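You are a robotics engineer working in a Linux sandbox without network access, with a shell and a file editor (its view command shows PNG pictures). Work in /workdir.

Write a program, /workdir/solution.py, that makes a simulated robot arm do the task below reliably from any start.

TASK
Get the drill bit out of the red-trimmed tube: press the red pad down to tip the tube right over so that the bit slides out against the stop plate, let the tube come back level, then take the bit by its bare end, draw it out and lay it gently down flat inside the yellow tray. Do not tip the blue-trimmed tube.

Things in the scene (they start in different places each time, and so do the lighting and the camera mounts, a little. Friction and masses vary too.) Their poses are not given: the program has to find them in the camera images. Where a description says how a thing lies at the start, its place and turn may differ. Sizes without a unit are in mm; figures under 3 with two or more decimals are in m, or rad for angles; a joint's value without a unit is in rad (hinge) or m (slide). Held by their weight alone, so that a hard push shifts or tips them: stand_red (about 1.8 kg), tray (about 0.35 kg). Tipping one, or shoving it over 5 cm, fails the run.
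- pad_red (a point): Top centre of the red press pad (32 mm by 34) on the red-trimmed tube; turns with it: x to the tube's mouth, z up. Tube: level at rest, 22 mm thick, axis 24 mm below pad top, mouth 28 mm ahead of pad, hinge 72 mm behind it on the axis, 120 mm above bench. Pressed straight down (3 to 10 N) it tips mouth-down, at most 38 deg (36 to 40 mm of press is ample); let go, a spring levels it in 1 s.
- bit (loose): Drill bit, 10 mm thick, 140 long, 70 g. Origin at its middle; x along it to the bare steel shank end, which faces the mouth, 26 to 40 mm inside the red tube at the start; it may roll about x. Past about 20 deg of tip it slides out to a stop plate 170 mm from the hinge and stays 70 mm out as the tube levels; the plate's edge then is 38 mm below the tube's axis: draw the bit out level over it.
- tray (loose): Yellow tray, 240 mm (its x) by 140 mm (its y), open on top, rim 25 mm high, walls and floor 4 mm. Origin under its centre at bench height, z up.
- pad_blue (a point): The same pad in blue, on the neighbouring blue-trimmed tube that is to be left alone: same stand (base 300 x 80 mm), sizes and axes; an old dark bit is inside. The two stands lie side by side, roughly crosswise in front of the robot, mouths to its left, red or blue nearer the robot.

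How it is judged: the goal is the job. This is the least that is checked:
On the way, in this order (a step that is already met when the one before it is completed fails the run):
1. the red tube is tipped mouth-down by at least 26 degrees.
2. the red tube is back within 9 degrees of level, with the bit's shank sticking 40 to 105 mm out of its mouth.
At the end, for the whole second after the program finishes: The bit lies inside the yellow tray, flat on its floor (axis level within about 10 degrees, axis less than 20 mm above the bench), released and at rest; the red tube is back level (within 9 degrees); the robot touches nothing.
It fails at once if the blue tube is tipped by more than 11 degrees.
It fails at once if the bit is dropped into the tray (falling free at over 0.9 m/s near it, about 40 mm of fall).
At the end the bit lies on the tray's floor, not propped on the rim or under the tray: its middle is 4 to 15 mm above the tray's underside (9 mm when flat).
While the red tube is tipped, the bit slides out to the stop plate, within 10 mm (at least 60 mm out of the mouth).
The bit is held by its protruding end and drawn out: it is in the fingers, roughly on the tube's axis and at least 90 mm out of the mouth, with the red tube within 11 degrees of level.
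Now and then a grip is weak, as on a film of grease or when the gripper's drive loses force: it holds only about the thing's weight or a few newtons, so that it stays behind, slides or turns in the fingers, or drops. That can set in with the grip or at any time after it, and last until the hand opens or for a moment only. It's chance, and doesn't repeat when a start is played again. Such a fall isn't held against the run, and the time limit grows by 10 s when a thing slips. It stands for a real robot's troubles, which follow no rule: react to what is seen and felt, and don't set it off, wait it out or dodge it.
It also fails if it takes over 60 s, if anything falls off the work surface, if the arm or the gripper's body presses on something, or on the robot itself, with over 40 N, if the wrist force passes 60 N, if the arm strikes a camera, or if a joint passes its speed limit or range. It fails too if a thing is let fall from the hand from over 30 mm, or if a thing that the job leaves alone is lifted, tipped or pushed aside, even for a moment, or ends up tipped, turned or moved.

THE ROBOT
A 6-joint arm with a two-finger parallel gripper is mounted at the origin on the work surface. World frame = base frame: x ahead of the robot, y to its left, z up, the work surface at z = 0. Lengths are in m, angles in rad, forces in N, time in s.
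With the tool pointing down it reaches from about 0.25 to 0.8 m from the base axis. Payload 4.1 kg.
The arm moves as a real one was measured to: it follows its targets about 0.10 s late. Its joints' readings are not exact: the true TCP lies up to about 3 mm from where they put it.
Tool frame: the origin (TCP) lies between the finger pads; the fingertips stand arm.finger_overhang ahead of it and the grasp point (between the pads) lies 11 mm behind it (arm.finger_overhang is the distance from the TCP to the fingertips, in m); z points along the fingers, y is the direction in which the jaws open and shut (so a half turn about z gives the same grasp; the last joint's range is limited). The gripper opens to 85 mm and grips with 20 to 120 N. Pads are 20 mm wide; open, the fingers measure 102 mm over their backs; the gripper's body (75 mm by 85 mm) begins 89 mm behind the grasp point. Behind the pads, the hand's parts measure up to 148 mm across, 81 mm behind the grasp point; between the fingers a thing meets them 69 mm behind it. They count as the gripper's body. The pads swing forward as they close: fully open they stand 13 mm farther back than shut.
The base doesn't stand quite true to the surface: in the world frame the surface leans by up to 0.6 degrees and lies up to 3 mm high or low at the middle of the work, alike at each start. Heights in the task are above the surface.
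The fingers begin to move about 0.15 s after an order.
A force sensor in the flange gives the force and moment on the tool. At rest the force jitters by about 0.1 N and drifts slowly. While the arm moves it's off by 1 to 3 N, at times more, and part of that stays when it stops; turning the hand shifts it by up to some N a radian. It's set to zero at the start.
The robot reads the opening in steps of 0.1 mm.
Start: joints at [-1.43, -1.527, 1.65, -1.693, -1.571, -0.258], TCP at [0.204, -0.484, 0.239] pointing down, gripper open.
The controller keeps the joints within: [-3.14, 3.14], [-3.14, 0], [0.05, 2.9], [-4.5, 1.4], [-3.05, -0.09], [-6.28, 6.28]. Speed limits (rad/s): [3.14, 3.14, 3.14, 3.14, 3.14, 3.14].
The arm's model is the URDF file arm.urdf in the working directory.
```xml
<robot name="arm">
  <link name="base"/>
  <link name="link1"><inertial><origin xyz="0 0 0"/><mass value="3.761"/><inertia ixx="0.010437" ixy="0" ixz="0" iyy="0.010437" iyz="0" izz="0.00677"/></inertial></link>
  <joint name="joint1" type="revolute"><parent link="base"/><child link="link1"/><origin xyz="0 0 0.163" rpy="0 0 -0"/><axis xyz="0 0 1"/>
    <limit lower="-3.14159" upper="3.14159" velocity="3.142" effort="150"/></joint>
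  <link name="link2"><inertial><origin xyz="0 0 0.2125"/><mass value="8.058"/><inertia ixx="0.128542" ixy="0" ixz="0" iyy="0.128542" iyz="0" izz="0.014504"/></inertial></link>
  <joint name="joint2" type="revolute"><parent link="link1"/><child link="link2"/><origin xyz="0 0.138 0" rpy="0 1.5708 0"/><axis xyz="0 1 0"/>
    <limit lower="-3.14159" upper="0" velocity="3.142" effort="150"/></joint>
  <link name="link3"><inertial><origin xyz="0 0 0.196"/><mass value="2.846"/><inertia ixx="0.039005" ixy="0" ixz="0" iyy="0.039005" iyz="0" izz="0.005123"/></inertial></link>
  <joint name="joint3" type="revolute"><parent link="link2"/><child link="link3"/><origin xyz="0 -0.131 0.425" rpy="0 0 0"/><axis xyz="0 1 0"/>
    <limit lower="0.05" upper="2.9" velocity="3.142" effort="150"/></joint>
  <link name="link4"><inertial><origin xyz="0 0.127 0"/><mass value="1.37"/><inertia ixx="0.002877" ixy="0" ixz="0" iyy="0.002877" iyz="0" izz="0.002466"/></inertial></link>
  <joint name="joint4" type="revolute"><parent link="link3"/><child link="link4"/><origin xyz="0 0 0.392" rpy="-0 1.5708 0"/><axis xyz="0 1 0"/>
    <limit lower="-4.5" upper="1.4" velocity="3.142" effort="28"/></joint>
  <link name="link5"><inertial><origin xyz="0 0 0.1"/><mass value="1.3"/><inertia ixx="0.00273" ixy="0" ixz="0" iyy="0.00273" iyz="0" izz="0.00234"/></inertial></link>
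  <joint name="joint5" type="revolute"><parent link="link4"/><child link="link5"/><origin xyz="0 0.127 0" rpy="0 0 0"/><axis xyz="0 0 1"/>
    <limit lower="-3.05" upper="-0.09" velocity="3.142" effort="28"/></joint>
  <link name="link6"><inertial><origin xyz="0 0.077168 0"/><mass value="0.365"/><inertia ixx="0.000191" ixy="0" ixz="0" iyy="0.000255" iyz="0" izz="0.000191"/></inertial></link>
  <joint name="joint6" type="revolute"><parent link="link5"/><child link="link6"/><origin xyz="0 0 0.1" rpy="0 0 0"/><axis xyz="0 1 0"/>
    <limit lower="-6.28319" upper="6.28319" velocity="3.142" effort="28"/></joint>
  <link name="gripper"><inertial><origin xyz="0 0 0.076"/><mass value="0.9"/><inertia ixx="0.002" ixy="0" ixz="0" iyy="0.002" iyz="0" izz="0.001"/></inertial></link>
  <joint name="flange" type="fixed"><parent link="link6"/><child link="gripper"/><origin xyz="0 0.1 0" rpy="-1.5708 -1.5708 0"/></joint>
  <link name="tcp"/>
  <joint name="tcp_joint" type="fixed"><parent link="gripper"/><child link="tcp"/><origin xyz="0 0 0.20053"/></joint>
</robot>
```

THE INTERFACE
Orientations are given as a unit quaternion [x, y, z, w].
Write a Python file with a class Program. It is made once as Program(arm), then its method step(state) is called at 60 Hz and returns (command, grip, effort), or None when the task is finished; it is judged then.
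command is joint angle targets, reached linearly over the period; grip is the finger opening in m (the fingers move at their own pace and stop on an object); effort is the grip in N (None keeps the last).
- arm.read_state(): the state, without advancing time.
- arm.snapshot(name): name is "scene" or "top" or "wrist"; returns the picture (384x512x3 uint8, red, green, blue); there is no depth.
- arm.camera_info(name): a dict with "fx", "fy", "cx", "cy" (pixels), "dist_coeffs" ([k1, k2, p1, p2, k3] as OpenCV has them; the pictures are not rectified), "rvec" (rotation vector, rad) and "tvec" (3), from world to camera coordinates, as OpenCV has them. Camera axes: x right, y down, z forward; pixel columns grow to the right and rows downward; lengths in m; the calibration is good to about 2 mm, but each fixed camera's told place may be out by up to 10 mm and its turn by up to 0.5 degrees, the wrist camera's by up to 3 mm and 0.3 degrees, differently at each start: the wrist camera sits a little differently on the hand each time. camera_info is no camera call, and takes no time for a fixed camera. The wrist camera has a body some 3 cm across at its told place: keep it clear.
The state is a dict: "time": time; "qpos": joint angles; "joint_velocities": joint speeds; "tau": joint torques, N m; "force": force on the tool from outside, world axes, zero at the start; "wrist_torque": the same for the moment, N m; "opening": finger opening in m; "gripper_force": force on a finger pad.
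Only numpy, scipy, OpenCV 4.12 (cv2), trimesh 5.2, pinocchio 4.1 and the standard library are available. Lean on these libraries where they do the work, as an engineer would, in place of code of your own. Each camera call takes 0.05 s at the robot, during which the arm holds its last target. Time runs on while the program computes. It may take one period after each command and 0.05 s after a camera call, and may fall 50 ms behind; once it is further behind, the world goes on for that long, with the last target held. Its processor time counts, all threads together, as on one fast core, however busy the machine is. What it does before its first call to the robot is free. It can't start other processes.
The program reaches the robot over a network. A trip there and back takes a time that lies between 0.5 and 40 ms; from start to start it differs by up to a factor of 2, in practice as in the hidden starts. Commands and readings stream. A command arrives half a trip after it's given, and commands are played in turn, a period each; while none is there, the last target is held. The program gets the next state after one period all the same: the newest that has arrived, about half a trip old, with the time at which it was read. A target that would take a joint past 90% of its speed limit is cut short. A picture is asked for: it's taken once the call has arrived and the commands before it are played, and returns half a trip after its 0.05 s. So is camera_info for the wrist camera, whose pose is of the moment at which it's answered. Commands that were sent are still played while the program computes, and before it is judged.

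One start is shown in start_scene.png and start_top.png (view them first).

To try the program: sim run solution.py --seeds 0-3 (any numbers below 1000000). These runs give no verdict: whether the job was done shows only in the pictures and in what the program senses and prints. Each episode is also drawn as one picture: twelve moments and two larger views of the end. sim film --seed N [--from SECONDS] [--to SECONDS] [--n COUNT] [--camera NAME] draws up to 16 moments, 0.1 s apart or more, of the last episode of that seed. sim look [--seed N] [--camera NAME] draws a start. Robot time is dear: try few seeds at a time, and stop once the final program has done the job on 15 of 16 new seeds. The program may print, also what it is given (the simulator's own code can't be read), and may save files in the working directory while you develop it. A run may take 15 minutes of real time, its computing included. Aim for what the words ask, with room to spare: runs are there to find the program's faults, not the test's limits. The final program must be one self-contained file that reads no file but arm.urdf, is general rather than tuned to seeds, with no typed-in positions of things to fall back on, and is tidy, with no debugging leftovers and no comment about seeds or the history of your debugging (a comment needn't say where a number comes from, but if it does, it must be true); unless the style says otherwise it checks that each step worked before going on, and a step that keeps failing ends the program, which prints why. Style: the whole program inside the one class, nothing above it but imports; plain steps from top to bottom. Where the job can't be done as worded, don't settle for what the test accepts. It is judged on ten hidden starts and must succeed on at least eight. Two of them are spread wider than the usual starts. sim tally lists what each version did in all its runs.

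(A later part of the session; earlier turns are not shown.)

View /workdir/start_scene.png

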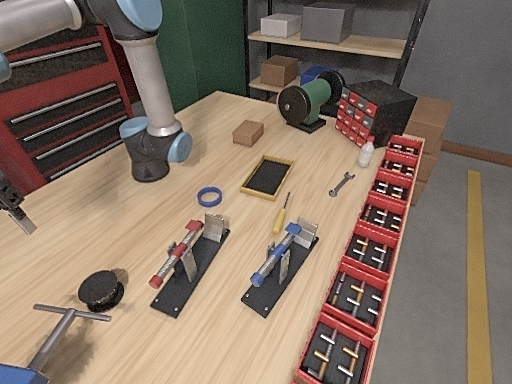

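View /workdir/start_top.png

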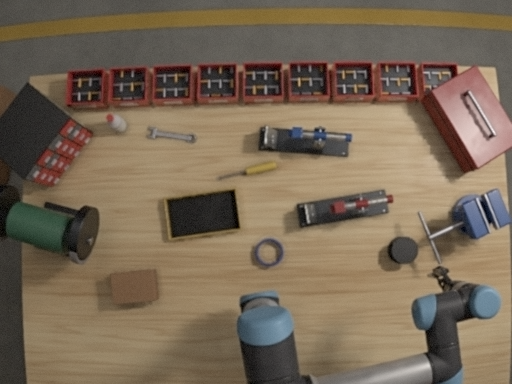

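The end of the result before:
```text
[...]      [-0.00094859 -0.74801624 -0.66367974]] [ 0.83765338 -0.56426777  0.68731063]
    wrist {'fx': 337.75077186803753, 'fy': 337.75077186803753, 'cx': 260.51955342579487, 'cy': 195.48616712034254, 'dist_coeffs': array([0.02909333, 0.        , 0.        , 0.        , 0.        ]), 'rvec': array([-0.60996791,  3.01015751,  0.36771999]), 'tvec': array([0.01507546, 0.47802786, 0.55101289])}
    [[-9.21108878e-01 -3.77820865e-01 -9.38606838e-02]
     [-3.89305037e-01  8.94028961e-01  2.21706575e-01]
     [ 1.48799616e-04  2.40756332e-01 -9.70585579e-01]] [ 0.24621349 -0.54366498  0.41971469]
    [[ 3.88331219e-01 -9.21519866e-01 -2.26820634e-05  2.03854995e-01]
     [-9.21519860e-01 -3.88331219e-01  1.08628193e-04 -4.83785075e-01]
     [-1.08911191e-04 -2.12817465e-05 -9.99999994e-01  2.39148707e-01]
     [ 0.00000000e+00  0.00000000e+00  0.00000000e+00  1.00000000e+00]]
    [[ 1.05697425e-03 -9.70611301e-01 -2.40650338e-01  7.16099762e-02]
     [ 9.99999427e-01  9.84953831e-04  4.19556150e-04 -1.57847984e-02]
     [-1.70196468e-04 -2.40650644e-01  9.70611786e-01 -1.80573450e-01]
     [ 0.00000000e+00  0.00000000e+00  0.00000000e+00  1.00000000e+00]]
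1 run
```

```bash
cd /workdir; cat > t1.py <<'E'
import numpy as np,cv2,pickle
D=pickle.load(open('d/p0.pkl','rb'));im,c=D['top']
K=np.array([[c['fx'],0,c['cx']],[0,c['fy'],c['cy']],[0,0,1]])
ys,xs=np.meshgrid(np.arange(0.45,-0.55,-.001),np.arange(.85,.3,-.001))
P=np.stack([xs,ys,0*xs+.135],-1).reshape(-1,3)
uv=cv2.projectPoints(P,c['rvec'],c['tvec'],K,c['dist_coeffs'])[0].reshape(xs.shape+(2,)).astype('f4')
o=cv2.remap(im,uv,None,cv2.INTER_CUBIC)
cv2.imwrite('m.png',o[...,::-1])
E
python t1.py
```

View /workdir/m.png

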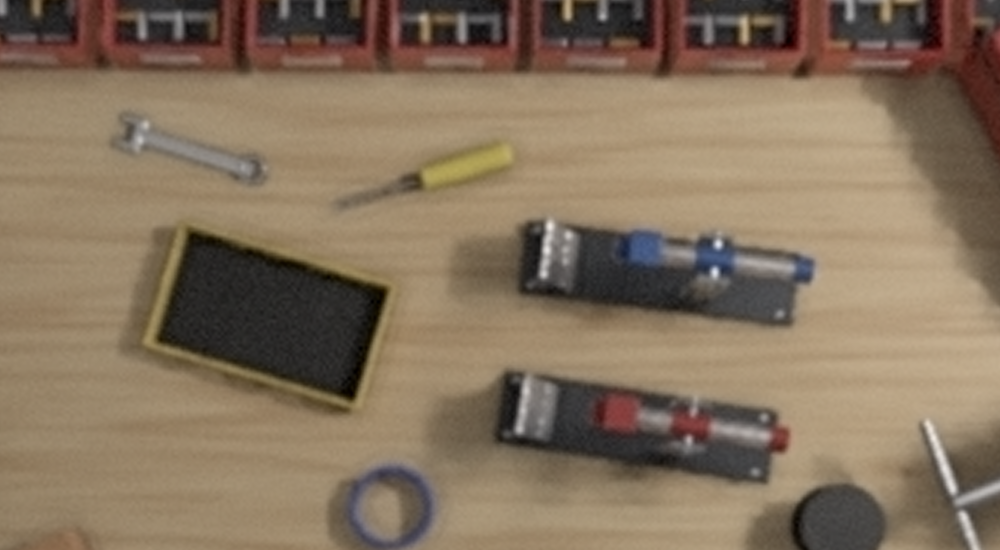

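```bash
cd /workdir; cat > probe1.py <<'E'
import numpy as np, cv2, pickle, pinocchio as pin
class Program:
    def __init__(s, arm):
        s.arm=arm; s.m=pin.buildModelFromUrdf('arm.urdf'); s.d=s.m.createData(); s.f=s.m.getFrameId('tcp')
        s.g=s.run(); s.grip=.085; s.D={}; s.log=[]; s.q=None
    def fk(s,q):
        pin.framesForwardKinematics(s.m,s.d,q); return s.d.oMf[s.f].copy()
    def ik(s,T,q):
        for i in range(10):
            e=pin.log6(s.fk(q).actInv(T)).vector
            if np.abs(e).max()<1e-6:break
            q=q+np.linalg.solve(pin.computeFrameJacobian(s.m,s.d,q,s.f),e)
        return q
    def step(s,st):
        s.st=st
        if s.q is None: s.q=st['qpos'].copy()
        s.log.append([st['time'],*s.fk(st['qpos']).translation,*st['force'],*st['wrist_torque'],st['opening'],st['gripper_force']])
        try: next(s.g)
        except StopIteration:
            pickle.dump((s.D,np.array(s.log)),open('d/p1.pkl','wb')); return None
        return s.q,s.grip,60
    def move(s,p,yaw,T):
        A=s.fk(s.q); c,n=np.cos(yaw),np.sin(yaw); R=np.array([[c,n,0],[n,-c,0],[0,0,-1]]); w=pin.log3(A.rotation.T@R); N=int(T*60)
        for i in range(1,N+1):
            u=i/N;u=u**3*(10-15*u+6*u*u)
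            s.q=s.ik(pin.SE3(A.rotation@pin.exp3(w*u),A.translation+(p-A.translation)*u),s.q); yield
    def wait(s,T):
        for i in range(int(T*60)): yield
    def snap(s,n):
        yield from s.wait(.3)
        s.D[n]=(s.arm.snapshot('wrist'),s.arm.camera_info('wrist'),s.fk(s.st['qpos']).homogeneous)
    def pad(s,n):
        im,c,_=s.D[n]; I=im.astype(int); m=((I[...,0]-1.8*I[...,1])>5).astype('u1')
        k,l,stt,cen=cv2.connectedComponentsWithStats(m); K=np.array([[c['fx'],0,c['cx']],[0,c['fy'],c['cy']],[0,0,1]])
        R=cv2.Rodrigues(c['rvec'])[0];C=-R.T@c['tvec'];o=[]
        for i in range(1,k):
            if stt[i,4]>100:
                r=R.T@np.r_[cv2.undistortPoints(cen[i][None,None],K,c['dist_coeffs']).ravel(),1];o.append(C+r*(.14-C[2])/r[2])
        print(np.round(o,4)); return np.array(o)
    def run(s):
        p=np.array([.439,-.17,.144]);a=np.array([.165,.986,0]);z=np.array([0,0,1.]);yaw=np.arctan2(-a[1],-a[0])
        yield from s.move(p+z*.1,yaw,2); yield from s.snap('a')
        o=s.pad('a'); p2=o[np.argmin(np.linalg.norm(o-p,axis=1))]; p[:2]=p2[:2]-a[:2]*.003
        s.grip=0
        yield from s.move(p+z*.04,yaw,1); yield from s.snap('b')
        yield from s.move(p+z*.015,yaw,.6)
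        yield from s.move(p+z*(.008-.040),yaw,3); yield from s.wait(.5); yield from s.snap('c')
        yield from s.move(p+z*.03,yaw,2.5); s.grip=.085; yield from s.wait(.5);yield from s.snap('d')
        yield from s.move(p+z*.04+a*.07,yaw,1); yield from s.snap('e')
        s.grip=.04
        g=p+a*(.028+.04)-z*.024
        yield from s.move(g+z*.0,yaw,1.2); yield from s.snap('f')
        s.grip=0; yield from s.wait(.8); yield from s.snap('g')
        yield from s.move(g+a*.09,yaw,2); yield from s.snap('h')
        yield from s.move(g+a*.09+z*.08,yaw,1); yield from s.snap('i')
        yield from s.move(np.array([.56,.21,.15]),yaw,2); yield from s.snap('j')
E
sim run probe1.py --seeds 0; python -c "
import pickle,cv2,numpy as np
D,L=pickle.load(open('d/p1.pkl','rb'));I=[v[0][...,::-1] for v in D.values()];I+=[I[0]*0]*2
cv2.imwrite('m.png',np.vstack([np.hstack(I[k:k+3]) for k in (0,3,6,9)]))
np.set_printoptions(precision=4,suppress=True,linewidth=200,threshold=100000);print(L[::12])"
```

View /workdir/m.png

```text
seed 0: ran (23.17 s)
  peaks (forces smoothed over 0.04 s; joint_speed as a share of its limit): {'wrist_N': 11.23, 'joint_speed': 0.41}
  printed:
    [[ 0.4302 -0.2409  0.14  ]
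     [ 0.4388 -0.1662  0.14  ]
     [ 0.7056 -0.0732  0.14  ]]
seed 0 drawn, picture: /workdir/pics/film_2_0.png
1 run
[[ 0.      0.2039 -0.4838  0.2391  0.      0.      0.     -0.     -0.0006  0.0003  0.0854  0.    ]
 [ 0.1917  0.2042 -0.4833  0.2391 -0.4013 -0.0446  0.1268 -0.0322  0.029  -0.0054  0.085   0.    ]
 [ 0.3917  0.21   -0.4755  0.2392 -1.1342 -0.7599  0.4873 -0.0795  0.0544  0.0036  0.085   0.    ]
 [ 0.5917  0.2277 -0.4521  0.2396 -1.2483 -0.2787 -1.0905 -0.0818  0.0591 -0.0112  0.085   0.    ]
 [ 0.7917  0.2582 -0.4116  0.2402 -0.2113 -0.1784 -0.6715 -0.0695  0.0292 -0.0033  0.085   0.    ]
 [ 0.9917  0.2983 -0.3584  0.2411  0.9991 -0.2076 -0.6693 -0.0315 -0.0264 -0.0039  0.085   0.    ]
 [ 1.1917  0.3419 -0.3003  0.2421  1.8497 -0.7576 -0.1721 -0.0077 -0.07    0.0008  0.085   0.    ]
 [ 1.3917  0.3822 -0.2463  0.2429  2.0908  0.1126 -0.7318  0.02   -0.1075 -0.0046  0.085   0.    ]
 [ 1.5917  0.4134 -0.2045  0.2435  2.5607 -0.0916  0.2306  0.0306 -0.1365 -0.0076  0.085   0.    ]
 [ 1.7917  0.4319 -0.1795  0.2439  2.5764 -0.585  -0.4615  0.0272 -0.1448  0.0008  0.085   0.    ]
 [ 1.9917  0.4384 -0.1707  0.244   3.1751 -0.7276 -0.3829 -0.0045 -0.1247 -0.0027  0.085   0.    ]
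 [ 2.1917  0.439  -0.17    0.244   2.4349 -1.3696 -0.9562 -0.0338 -0.0952 -0.0013  0.085   0.    ]
 [ 2.4667  0.439  -0.17    0.244   2.7692 -1.0853 -0.6864 -0.0445 -0.0913  0.0075  0.085   0.    ]
 [ 2.6667  0.439  -0.17    0.2405  2.7866 -1.3006  0.0294 -0.0465 -0.1053  0.0067  0.0665  0.    ]
 [ 2.8667  0.4389 -0.1698  0.2255  2.5649 -1.8993  0.4516 -0.0648 -0.1043 -0.0003  0.0366  0.    ]
 [ 3.0667  0.4385 -0.1694  0.204   3.2215 -1.1779 -0.0594 -0.0475 -0.1212  0.0083  0.0066  0.    ]
 [ 3.2667  0.4383 -0.1691  0.1882  2.9968 -1.2544  0.2424 -0.0365 -0.093   0.0034  0.      0.    ]
 [ 3.4667  0.4382 -0.1691  0.1841  2.1529 -1.1415 -0.1403 -0.0439 -0.0921 -0.0024  0.      0.    ]
 [ 3.6667  0.4383 -0.1691  0.184   2.4647 -1.2913  0.0092 -0.0462 -0.0905 -0.0044  0.      0.    ]
 [ 3.95    0.4383 -0.1692  0.183   2.3254 -1.098   0.4256 -0.0422 -0.0935 -0.0064  0.      0.    ]
 [ 4.15    0.4383 -0.1692  0.172   2.682  -1.1548  0.1361 -0.032  -0.103  -0.0001  0.      0.    ]
 [ 4.35    0.4382 -0.1691  0.1605  2.5546 -1.8697 -0.9096 -0.0502 -0.0905 -0.0003  0.      0.    ]
 [ 4.55    0.4383 -0.1691  0.159   2.7492 -1.2873  0.0534 -0.0476 -0.1013 -0.0083  0.      0.    ]
 [ 4.75    0.4383 -0.1691  0.1586  2.6376 -1.7704  0.2617 -0.055  -0.0968  0.0058  0.      0.    ]
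 [ 4.95    0.4383 -0.1691  0.1574  2.774  -1.1771 -0.2844 -0.0412 -0.0944  0.0034  0.      0.    ]
 [ 5.15    0.4383 -0.1691  0.155   2.0877 -1.6178 -0.179  -0.0546 -0.097   0.011   0.      0.    ]
 [ 5.35    0.4384 -0.1691  0.1516  1.8743  1.6     6.1271  0.7301  0.2203 -0.007   0.      2.7785]
 [ 5.55    0.4386 -0.1689  0.1472  3.0338  2.7878  7.6069  1.2076 -0.1262 -0.0057 -0.      3.6189]
 [ 5.75    0.4387 -0.1688  0.1419  3.6256  4.3933  7.9415  1.7379 -0.2726 -0.0072 -0.      4.2776]
 [ 5.95    0.4387 -0.1686  0.1361  4.1459  5.8286  8.0446  2.1734 -0.3334 -0.008  -0.      4.7868]
 [ 6.15    0.4387 -0.1686  0.1303  3.7108  5.8106  7.7208  2.0661 -0.2931 -0.0099 -0.      4.8159]
 [ 6.35    0.4387 -0.1686  0.1249  3.4441  5.3876  7.7433  1.9057 -0.2526 -0.0036 -0.      4.6551]
 [ 6.55    0.4386 -0.1688  0.1202  2.6333  2.639   6.6204  1.2233 -0.1437 -0.0123 -0.      3.9084]
 [ 6.75    0.4386 -0.1691  0.1166  2.4757  1.0631  7.1022  0.5357  0.0422  0.0026 -0.      3.4196]
 [ 6.95    0.4386 -0.1693  0.1142  1.8438  0.0665  7.4797  0.2288  0.0922 -0.005  -0.      3.2513]
 [ 7.15    0.4386 -0.1693  0.1129  1.9848 -0.1859  6.8998  0.2116  0.0254 -0.007  -0.      3.117 ]
 [ 7.35    0.4386 -0.1693  0.1125  2.651   0.1727  6.9861  0.2064  0.0019  0.0031 -0.      3.0546]
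 [ 7.55    0.4386 -0.1693  0.1125  2.349  -0.2211  6.9826  0.1938  0.0028 -0.001  -0.      3.0367]
 [ 7.75    0.4386 -0.1693  0.1125  2.3518 -0.1869  6.5055  0.2024  0.0062 -0.0057 -0.      3.0368]
 [ 7.95    0.4386 -0.1693  0.1125  2.6387 -0.1106  6.6635  0.1933 -0.0031 -0.0034 -0.      3.037 ]
 [ 8.15    0.4386 -0.1693  0.1125  2.5429  0.0557  6.8203  0.2007 -0.007   0.0021 -0.      3.037 ]
 [ 8.425   0.4386 -0.1693  0.1125  2.7092 -0.3165  6.2908  0.1948 -0.0225  0.0026 -0.      2.9366]
 [ 8.625   0.4385 -0.1692  0.1133  2.9649  0.1279  5.2633  0.4479 -0.1089  0.0051 -0.      2.8522]
 [ 8.825   0.4386 -0.1689  0.1158  3.7822  2.7196  3.548   1.1219 -0.4261  0.0085 -0.      2.8851]
 [ 9.025   0.4385 -0.1687  0.1205  3.4988  2.3317  2.7059  1.201  -0.4082  0.0022 -0.      2.3229]
 [ 9.225   0.4385 -0.1688  0.1274  3.1198  1.2807  2.0876  0.8599 -0.3334  0.0002 -0.      1.8524]
 [ 9.425   0.4384 -0.1691  0.1359  2.9184 -1.5392  1.2383 -0.0967 -0.2077 -0.0039 -0.      0.7262]
 [ 9.625   0.4383 -0.1692  0.145   3.3708 -1.4693  0.4502 -0.1011 -0.0965  0.0047 -0.      0.2244]
 [ 9.825   0.4383 -0.1691  0.154   3.2458 -1.5368 -0.4047 -0.0487 -0.102   0.0021  0.      0.    ]
 [10.025   0.4383 -0.1691  0.1619  2.3358 -0.9754 -1.3797 -0.0404 -0.0811 -0.0006  0.      0.    ]
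 [10.225   0.4383 -0.1691  0.168   2.5083 -1.2288 -0.3689 -0.0515 -0.0993 -0.0082  0.      0.    ]
 [10.425   0.4383 -0.1691  0.1719  3.1364 -1.3498 -0.2055 -0.0361 -0.099   0.0065  0.      0.    ]
 [10.625   0.4383 -0.1691  0.1736  2.7188 -1.2364 -0.1519 -0.0418 -0.0995 -0.004   0.      0.    ]
 [10.825   0.4383 -0.1691  0.174   2.7862 -1.4638 -0.3019 -0.0525 -0.0998 -0.0053  0.      0.    ]
 [11.025   0.4383 -0.1691  0.174   2.6483 -1.0491 -0.1019 -0.0415 -0.1126  0.0041  0.0184  0.    ]
 [11.225   0.4383 -0.1691  0.174   2.999  -1.3092 -0.0105 -0.0421 -0.1006 -0.0027  0.0484  0.    ]
 [11.425   0.4383 -0.1691  0.174   2.9038 -1.2587  0.0333 -0.0364 -0.0938 -0.001   0.0784  0.    ]
 [11.7     0.4383 -0.1691  0.174   2.7248 -1.3799 -0.5511 -0.0488 -0.0937  0.0081  0.085   0.    ]
 [11.9     0.4389 -0.1651  0.1746  3.4221 -2.3243 -0.5401 -0.1164 -0.1127  0.0017  0.085   0.    ]
 [12.1     0.4419 -0.1478  0.177   2.6016 -2.1036 -0.599  -0.0928 -0.0882 -0.0074  0.085   0.    ]
 [12.3     0.446  -0.1232  0.1807  2.4296 -1.0254 -0.5694 -0.0157 -0.1022 -0.0043  0.085   0.    ]
 [12.5     0.449  -0.105   0.1833  3.4225 -0.7481  0.0011  0.0067 -0.1325  0.0041  0.085   0.    ]
 [12.7     0.4498 -0.1002  0.184   2.9722 -1.3522 -0.3559 -0.0354 -0.1034 -0.0011  0.085   0.    ]
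 [12.9     0.4498 -0.1001  0.184   2.9878 -1.161  -0.047  -0.0409 -0.1016  0.0006  0.085   0.    ]
 [13.1833  0.4499 -0.1001  0.1836  2.8558 -1.2547 -0.1276 -0.046  -0.1038  0.0019  0.0814  0.    ]
 [13.3833  0.4499 -0.1003  0.1775  2.8382 -1.2841 -0.1077 -0.0404 -0.095   0.0053  0.0516  0.    ]
 [13.5833  0.4498 -0.1008  0.1624  3.0452 -1.5786  0.2754 -0.0609 -0.1093  0.0026  0.04    0.    ]
 [13.7833  0.4496 -0.1014  0.143   2.729  -1.1274  0.4815 -0.0373 -0.0992 -0.008   0.04    0.    ]
 [13.9833  0.4495 -0.1018  0.1273  2.3833 -1.2007  0.6605 -0.0439 -0.0979 -0.0004  0.04    0.    ]
 [14.1833  0.4494 -0.102   0.1206  2.8233 -1.3675  0.1545 -0.0469 -0.1079 -0.0043  0.04    0.    ]
 [14.3833  0.4495 -0.1021  0.12    2.4984 -1.4221 -0.0892 -0.0432 -0.097  -0.0016  0.04    0.    ]
 [14.6583  0.4495 -0.1021  0.12    2.3412 -1.3628  0.1331 -0.0475 -0.1015  0.0023  0.04    0.    ]
 [14.8583  0.4495 -0.1021  0.12    2.508  -1.4594  0.1646 -0.0438 -0.1033 -0.0034  0.0216  0.    ]
 [15.0583  0.4495 -0.1021  0.1201  2.5526 -0.7316  0.9336 -0.0179 -0.0799  0.028   0.0036 61.9556]
 [15.2583  0.4495 -0.1021  0.1201  2.3755 -1.2414  1.0651 -0.0187 -0.0826  0.0297  0.0036 61.9572]
 [15.4583  0.4495 -0.1021  0.1201  2.7338 -1.1063  1.349  -0.0169 -0.0839  0.0314  0.0036 61.9572]
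 [15.6583  0.4495 -0.1021  0.1201  2.5953 -1.2005  0.7349 -0.0228 -0.1     0.0359  0.0036 61.9573]
 [15.9333  0.4496 -0.102   0.1201  2.8116 -1.7166  1.1573 -0.2229 -0.0875  0.0373  0.0036 61.9629]
 [16.1333  0.4499 -0.0998  0.1201  2.5751 -1.949   0.1567 -0.1873 -0.1352  0.0216  0.0036 61.9278]
 [16.3333  0.451  -0.0931  0.12    2.3944 -1.9149 -0.3603 -0.0912 -0.0978  0.0074  0.0036 61.8733]
 [16.5333  0.4529 -0.0816  0.1199  2.4478 -1.5676 -0.7475 -0.0398 -0.1154 -0.0063  0.0036 61.8465]
 [16.7333  0.4554 -0.0665  0.1199  2.7998 -1.0594 -0.6113 -0.0298 -0.1006  0.0007  0.0036 61.8468]
 [16.9333  0.4582 -0.0501  0.1199  3.2265 -2.2269 -1.2526 -0.021  -0.1021 -0.011   0.0036 61.8454]
 [17.1333  0.4607 -0.0348  0.1199  2.606  -1.4177 -0.2703 -0.0106 -0.1096 -0.0129  0.0036 61.8439]
 [17.3333  0.4627 -0.023   0.1199  2.7848 -1.5962 -1.3991 -0.0046 -0.1225 -0.0001  0.0036 61.8426]
 [17.5333  0.4639 -0.016   0.1199  2.6432 -1.7794 -2.1832 -0.0114 -0.0947 -0.0083  0.0036 61.8424]
 [17.7333  0.4643 -0.0135  0.1199  2.3133 -1.3711 -1.7272 -0.0105 -0.0924 -0.0083  0.0036 61.8423]
 [17.9333  0.4643 -0.0133  0.1199  2.3831 -1.3438 -1.1755 -0.0152 -0.0909 -0.007   0.0036 61.8421]
 [18.2167  0.4643 -0.0133  0.12    2.3545 -1.5816 -1.4074 -0.0156 -0.088  -0.004   0.0036 61.8418]
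 [18.4167  0.4642 -0.0133  0.1246  2.3221 -1.494  -1.5751 -0.0151 -0.1052 -0.0055  0.0036 61.8376]
 [18.6167  0.4642 -0.0133  0.1445  2.0573 -0.7157 -1.6933 -0.0041 -0.0866 -0.0044  0.0036 61.8395]
 [18.8167  0.4644 -0.0133  0.1732  2.4909 -0.2537 -1.0322 -0.0004 -0.0848 -0.0046  0.0036 61.8443]
 [19.0167  0.4645 -0.0134  0.1943  2.7804 -1.9541 -0.9382 -0.0198 -0.1074 -0.0008  0.0036 61.8467]
 [19.2167  0.4644 -0.0133  0.1998  2.7985 -0.7264 -1.1475  0.003  -0.0955  0.0047  0.0036 61.8431]
 [19.4167  0.4643 -0.0133  0.1999  2.7045 -1.2211 -1.0862  0.0012 -0.1058 -0.0037  0.0036 61.8422]
 [19.6917  0.4645 -0.013   0.1999  2.7428 -1.4663 -1.1901 -0.0341 -0.0987  0.0101  0.0036 61.8425]
 [19.8917  0.4669 -0.0074  0.1986  2.1631 -2.0137 -0.8391 -0.0708 -0.089  -0.0063  0.0036 61.8427]
 [20.0917  0.4741  0.0092  0.1949  2.9829 -2.1748 -1.0998 -0.072  -0.0878 -0.0081  0.0036 61.8421]
 [20.2917  0.4865  0.0381  0.1885  2.5669 -1.7984 -0.5619 -0.0676 -0.0846 -0.0038  0.0036 61.8417]
 [20.4917  0.5027  0.0759  0.18    1.5694 -1.8493 -1.255  -0.0339 -0.0936 -0.0043  0.0036 61.8407]
 [20.6917  0.5204  0.1173  0.1707  3.4873 -1.4274 -1.2672 -0.0039 -0.1084 -0.0028  0.0036 61.8398]
 [20.8917  0.5368  0.1557  0.1621  2.9819 -2.0913 -1.4341  0.0329 -0.1147  0.0005  0.0036 61.8387]
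 [21.0917  0.5495  0.1855  0.1554  3.6087 -1.4284 -1.1976  0.0457 -0.1408 -0.0065  0.0036 61.8381]
 [21.2917  0.557   0.2032  0.1514  2.8353 -0.3921 -1.4966  0.0679 -0.1172  0.0136  0.0036 61.8395]
 [21.4917  0.5597  0.2095  0.15    2.4727 -0.9652 -1.3224  0.0288 -0.1132  0.0011  0.0036 61.8402]
 [21.6917  0.5599  0.21    0.1499  2.738  -1.2407 -1.2135 -0.0027 -0.1033  0.0026  0.0036 61.8408]]
```

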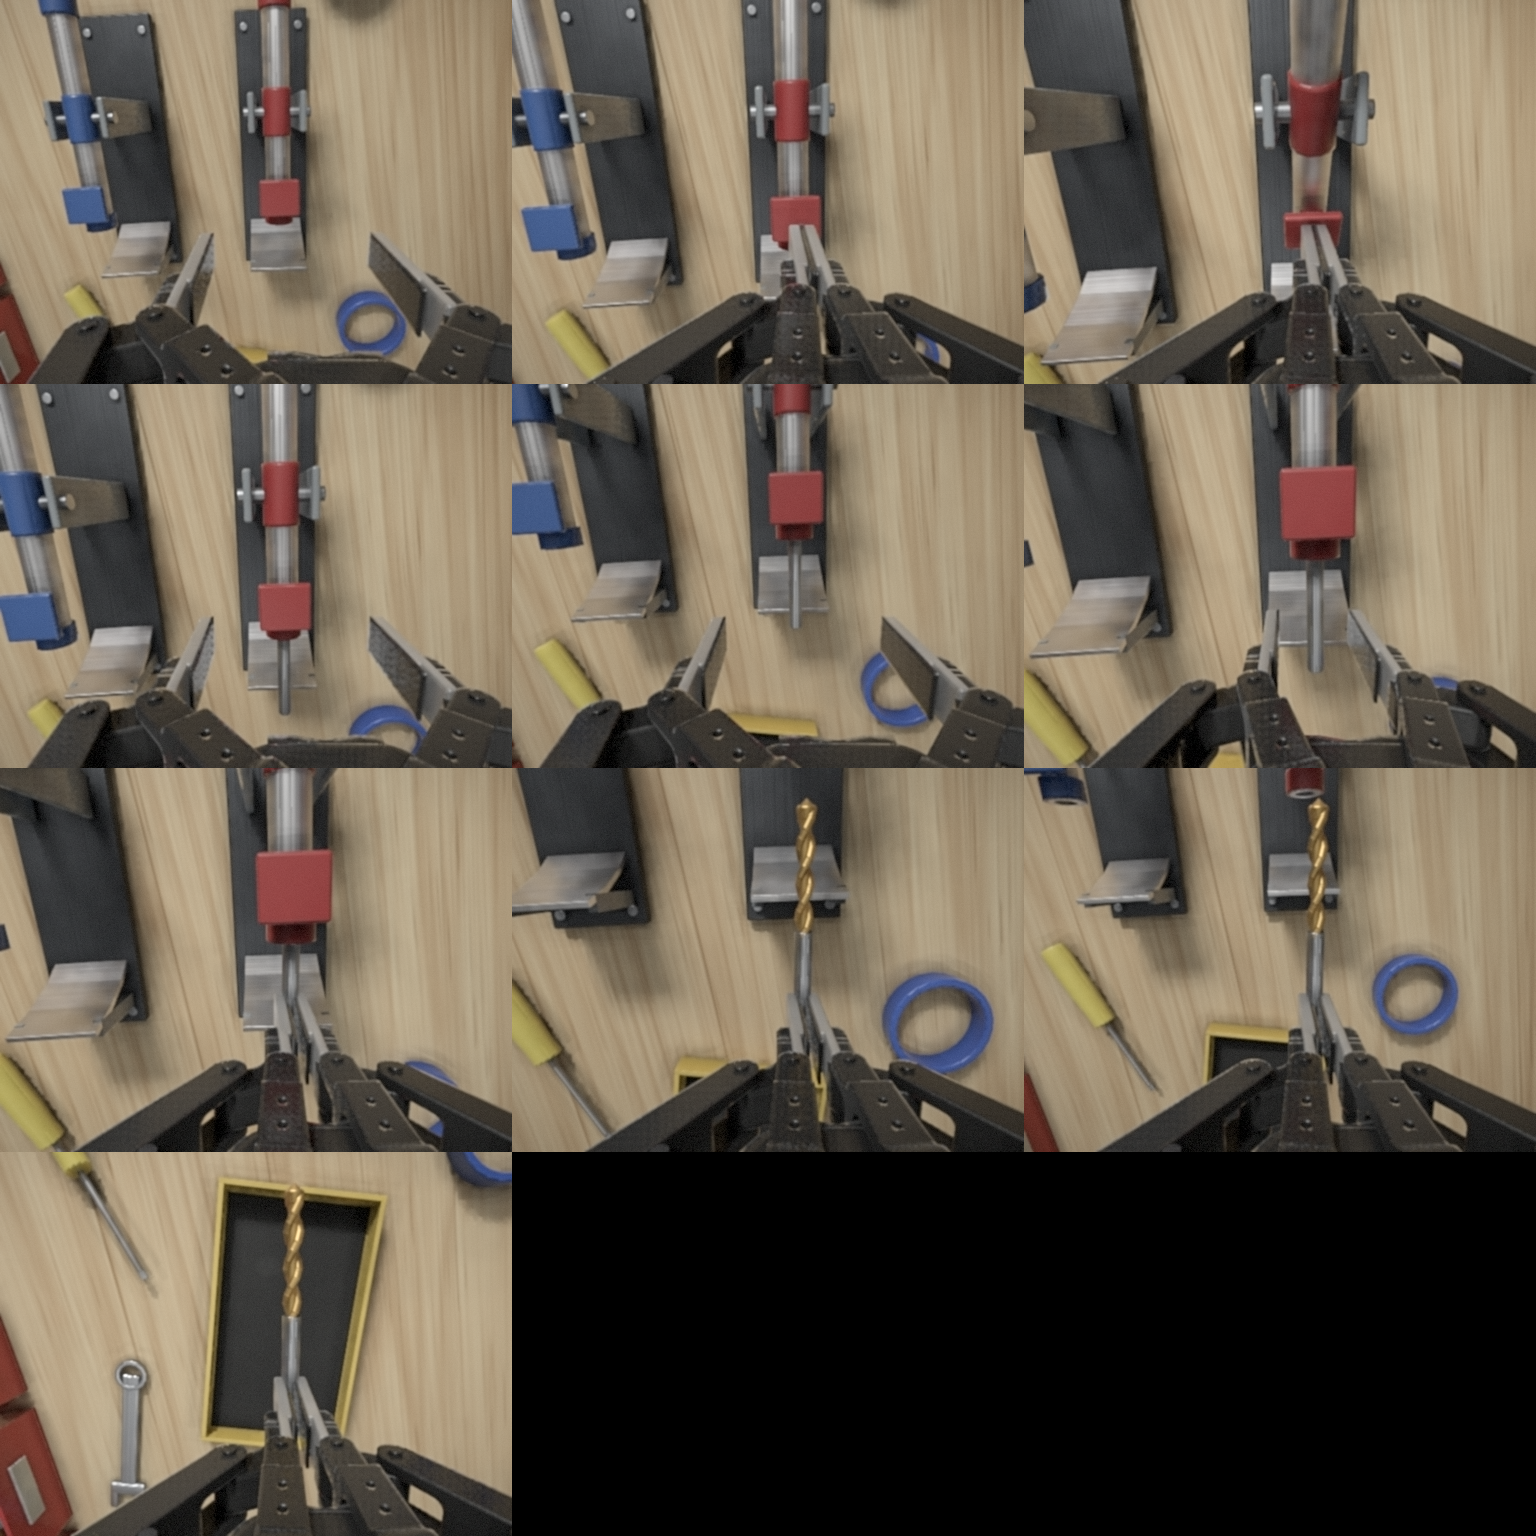

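```bash
cd /workdir; python -c "
import pickle,cv2,numpy as np
D,L=pickle.load(open('d/p1.pkl','rb'))
I=[cv2.resize(D[k][0][:330,210:370,::-1],None,fx=3,fy=3,interpolation=cv2.INTER_CUBIC) for k in 'aefh']
cv2.imwrite('m.png',np.hstack(I))"
```

View /workdir/m.png

View /workdir/pics/film_2_0.png

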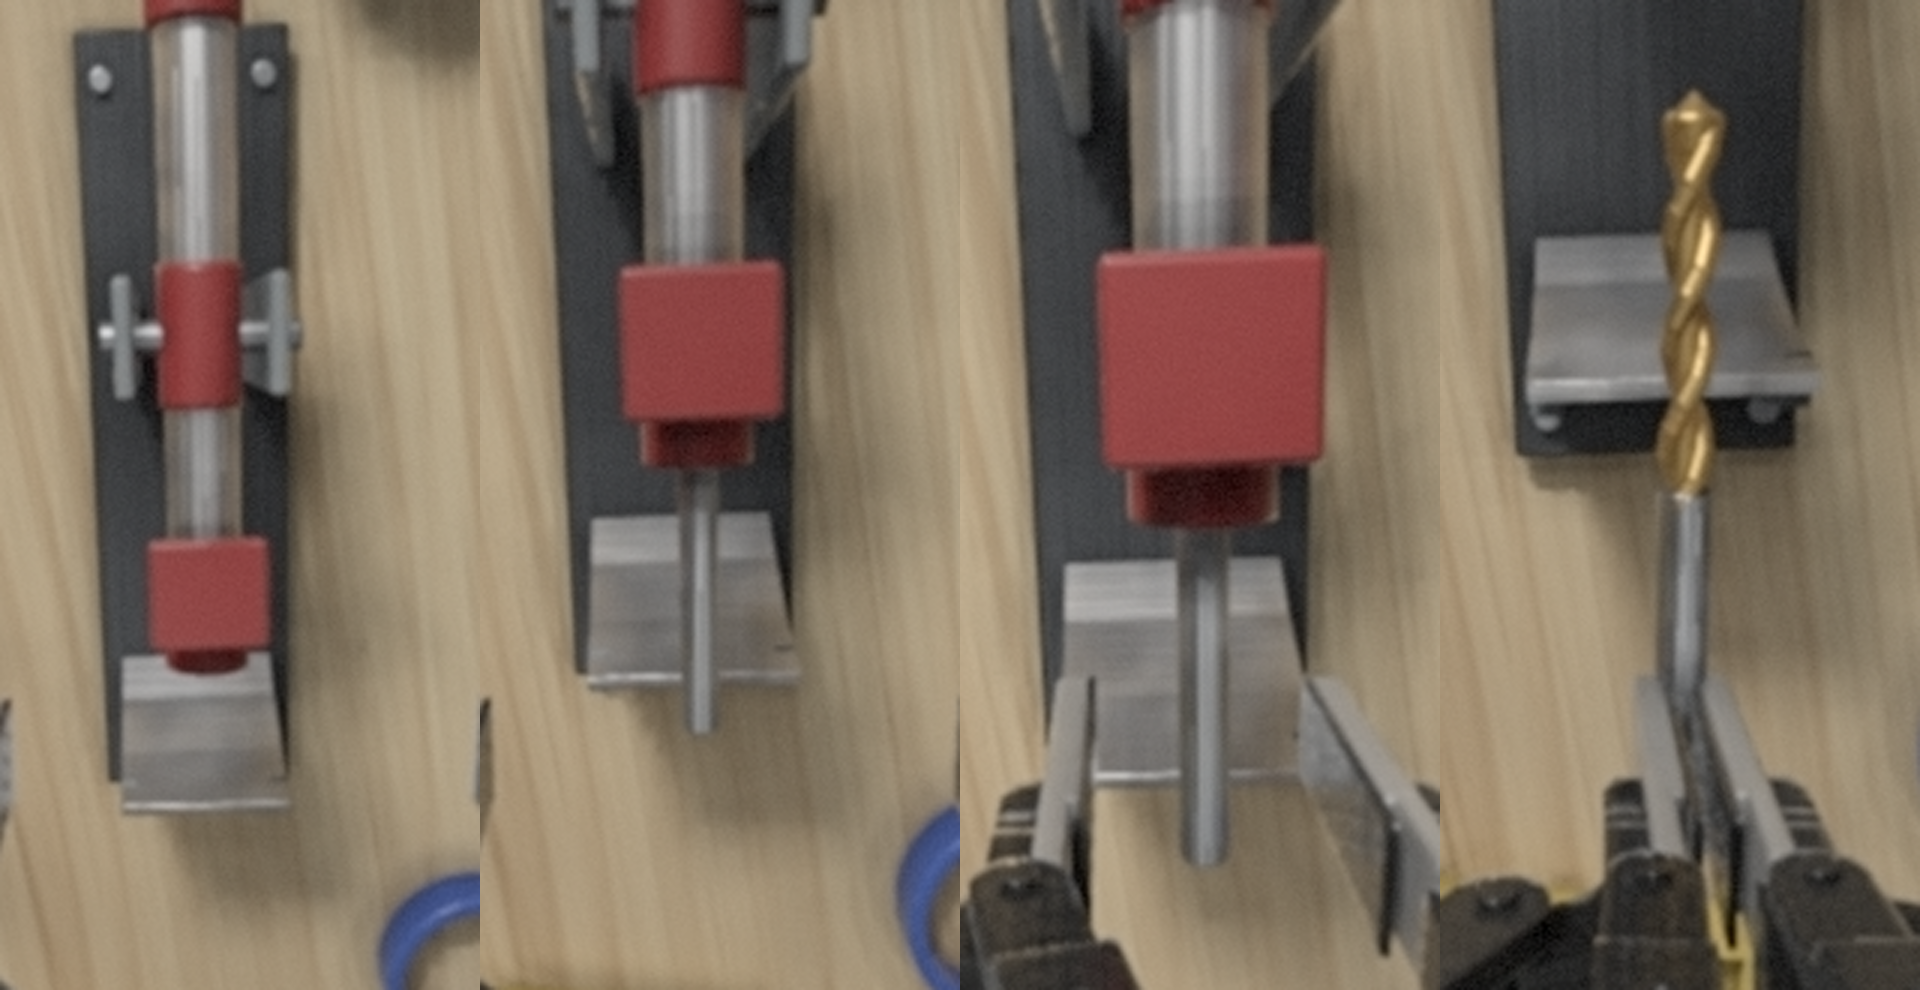

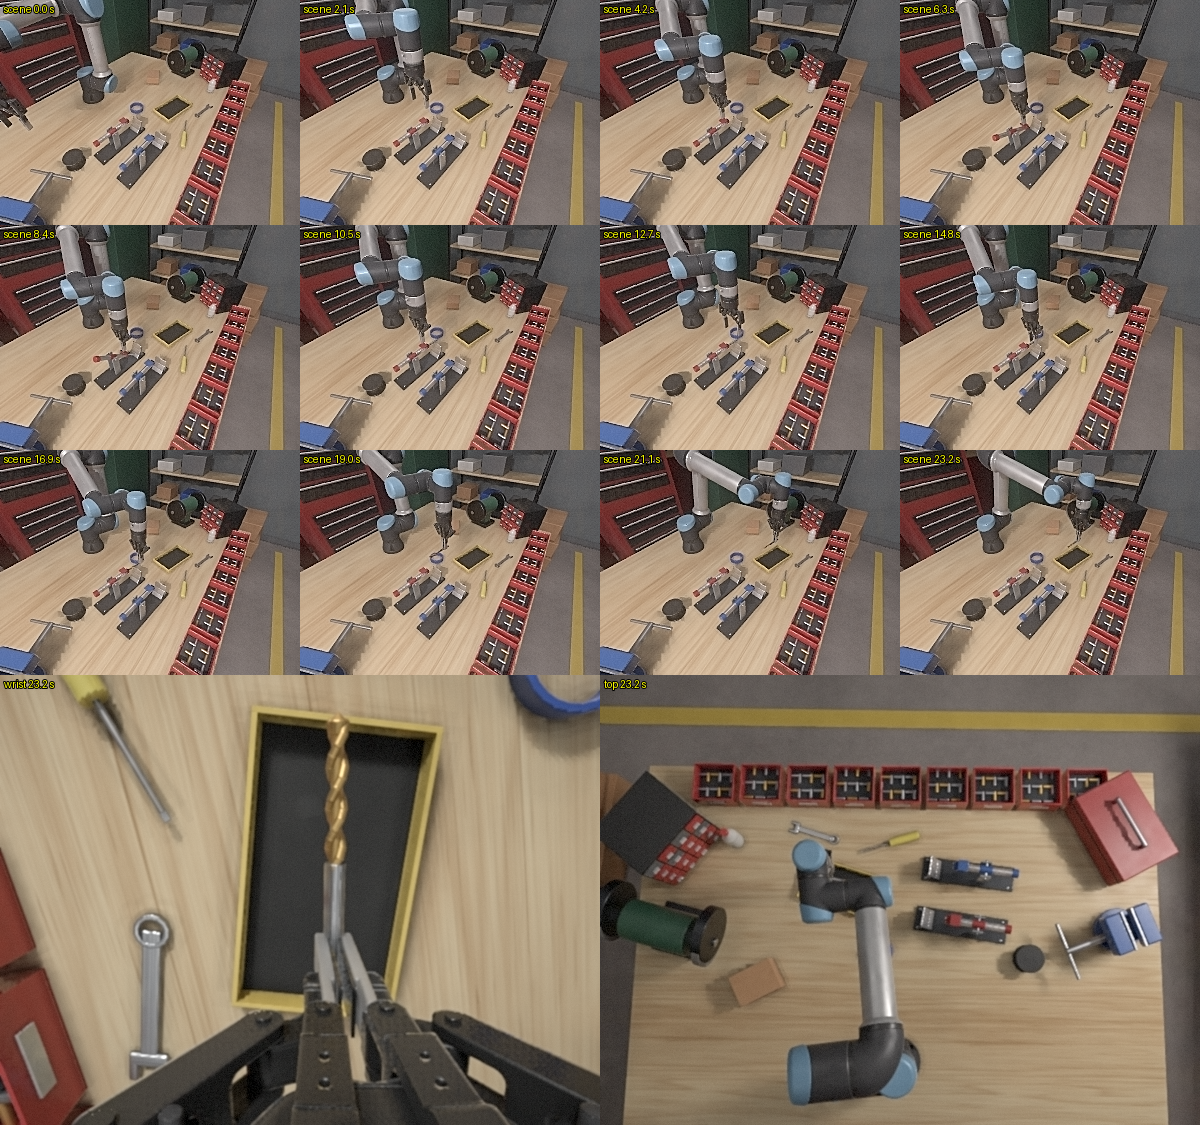

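```bash
cd /workdir; cat > t2.py <<'E'
import numpy as np,cv2,pickle
np.set_printoptions(precision=4,suppress=True,linewidth=200)
D,L=pickle.load(open('d/p1.pkl','rb'))
def cam(k):
    im,c,T=D[k];K=np.array([[c['fx'],0,c['cx']],[0,c['fy'],c['cy']],[0,0,1]]);R=cv2.Rodrigues(c['rvec'])[0];return im,c,T,K,R,-R.T@c['tvec']
for k in D:
    im,c,T,K,R,C=cam(k);print(k,T[:3,:3].T@(C-T[:3,3]),cv2.Rodrigues(T[:3,:3].T@R.T)[0].ravel())
def ortho(k,o,u,v,w,h,r):
    im,c,T,K,R,C=cam(k);H=R@np.c_[u*r,v*r,o-C];m=cv2.initUndistortRectifyMap(K,c['dist_coeffs'],np.linalg.inv(H),np.eye(3),(w,h),cv2.CV_32FC1);return cv2.remap(im,*m,cv2.INTER_LINEAR)
p=np.array([.4383,-.1691,0]);a=np.array([.165,.986,0]);b=np.array([.986,-.165,0]);z=np.array([0,0,1])
O=[]
for k,h in [('a',.1215),('d',.1215),('d',.1455),('e',.1215),('e',.1455),('f',.1215),('h',.1215)]:
    o=ortho(k,p+z*h-a*.2-b*.025,a,b,1800,200,.00025)
    for x in range(0,1800,40): cv2.line(o,(x,0),(x,25 if x%200==0 else 10),(0,0,255))
    O.append(o)
cv2.imwrite('m.png',np.vstack(O)[...,::-1])
F=[]
for k in 'hij':
    im=cv2.GaussianBlur(D[k][0],(0,0),1);h=cv2.cvtColor(im,cv2.COLOR_RGB2HSV)
    F.append(np.hstack([im[...,::-1],cv2.applyColorMap(np.clip((h[...,0].astype(int)-10)*12,0,255).astype('u1'),cv2.COLORMAP_JET),cv2.applyColorMap(h[...,1],cv2.COLORMAP_JET)]))
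cv2.imwrite('m2.png',np.vstack(F))
E
python t2.py
```

View /workdir/m.png

View /workdir/m2.png

```text
a [ 0.0716 -0.0158 -0.1806] [-0.191  -0.1906  1.5613]
b [ 0.0716 -0.0158 -0.1806] [-0.191  -0.1906  1.5613]
c [ 0.0716 -0.0158 -0.1806] [-0.191  -0.1906  1.5613]
d [ 0.0716 -0.0158 -0.1806] [-0.191  -0.1905  1.5613]
e [ 0.0716 -0.0158 -0.1806] [-0.191  -0.1906  1.5613]
f [ 0.0716 -0.0158 -0.1806] [-0.191  -0.1906  1.5613]
g [ 0.0716 -0.0158 -0.1806] [-0.191  -0.1905  1.5613]
h [ 0.0716 -0.0158 -0.1806] [-0.191  -0.1905  1.5613]
i [ 0.0716 -0.0158 -0.1806] [-0.191  -0.1905  1.5613]
j [ 0.0716 -0.0158 -0.1806] [-0.191  -0.1905  1.5613]
```

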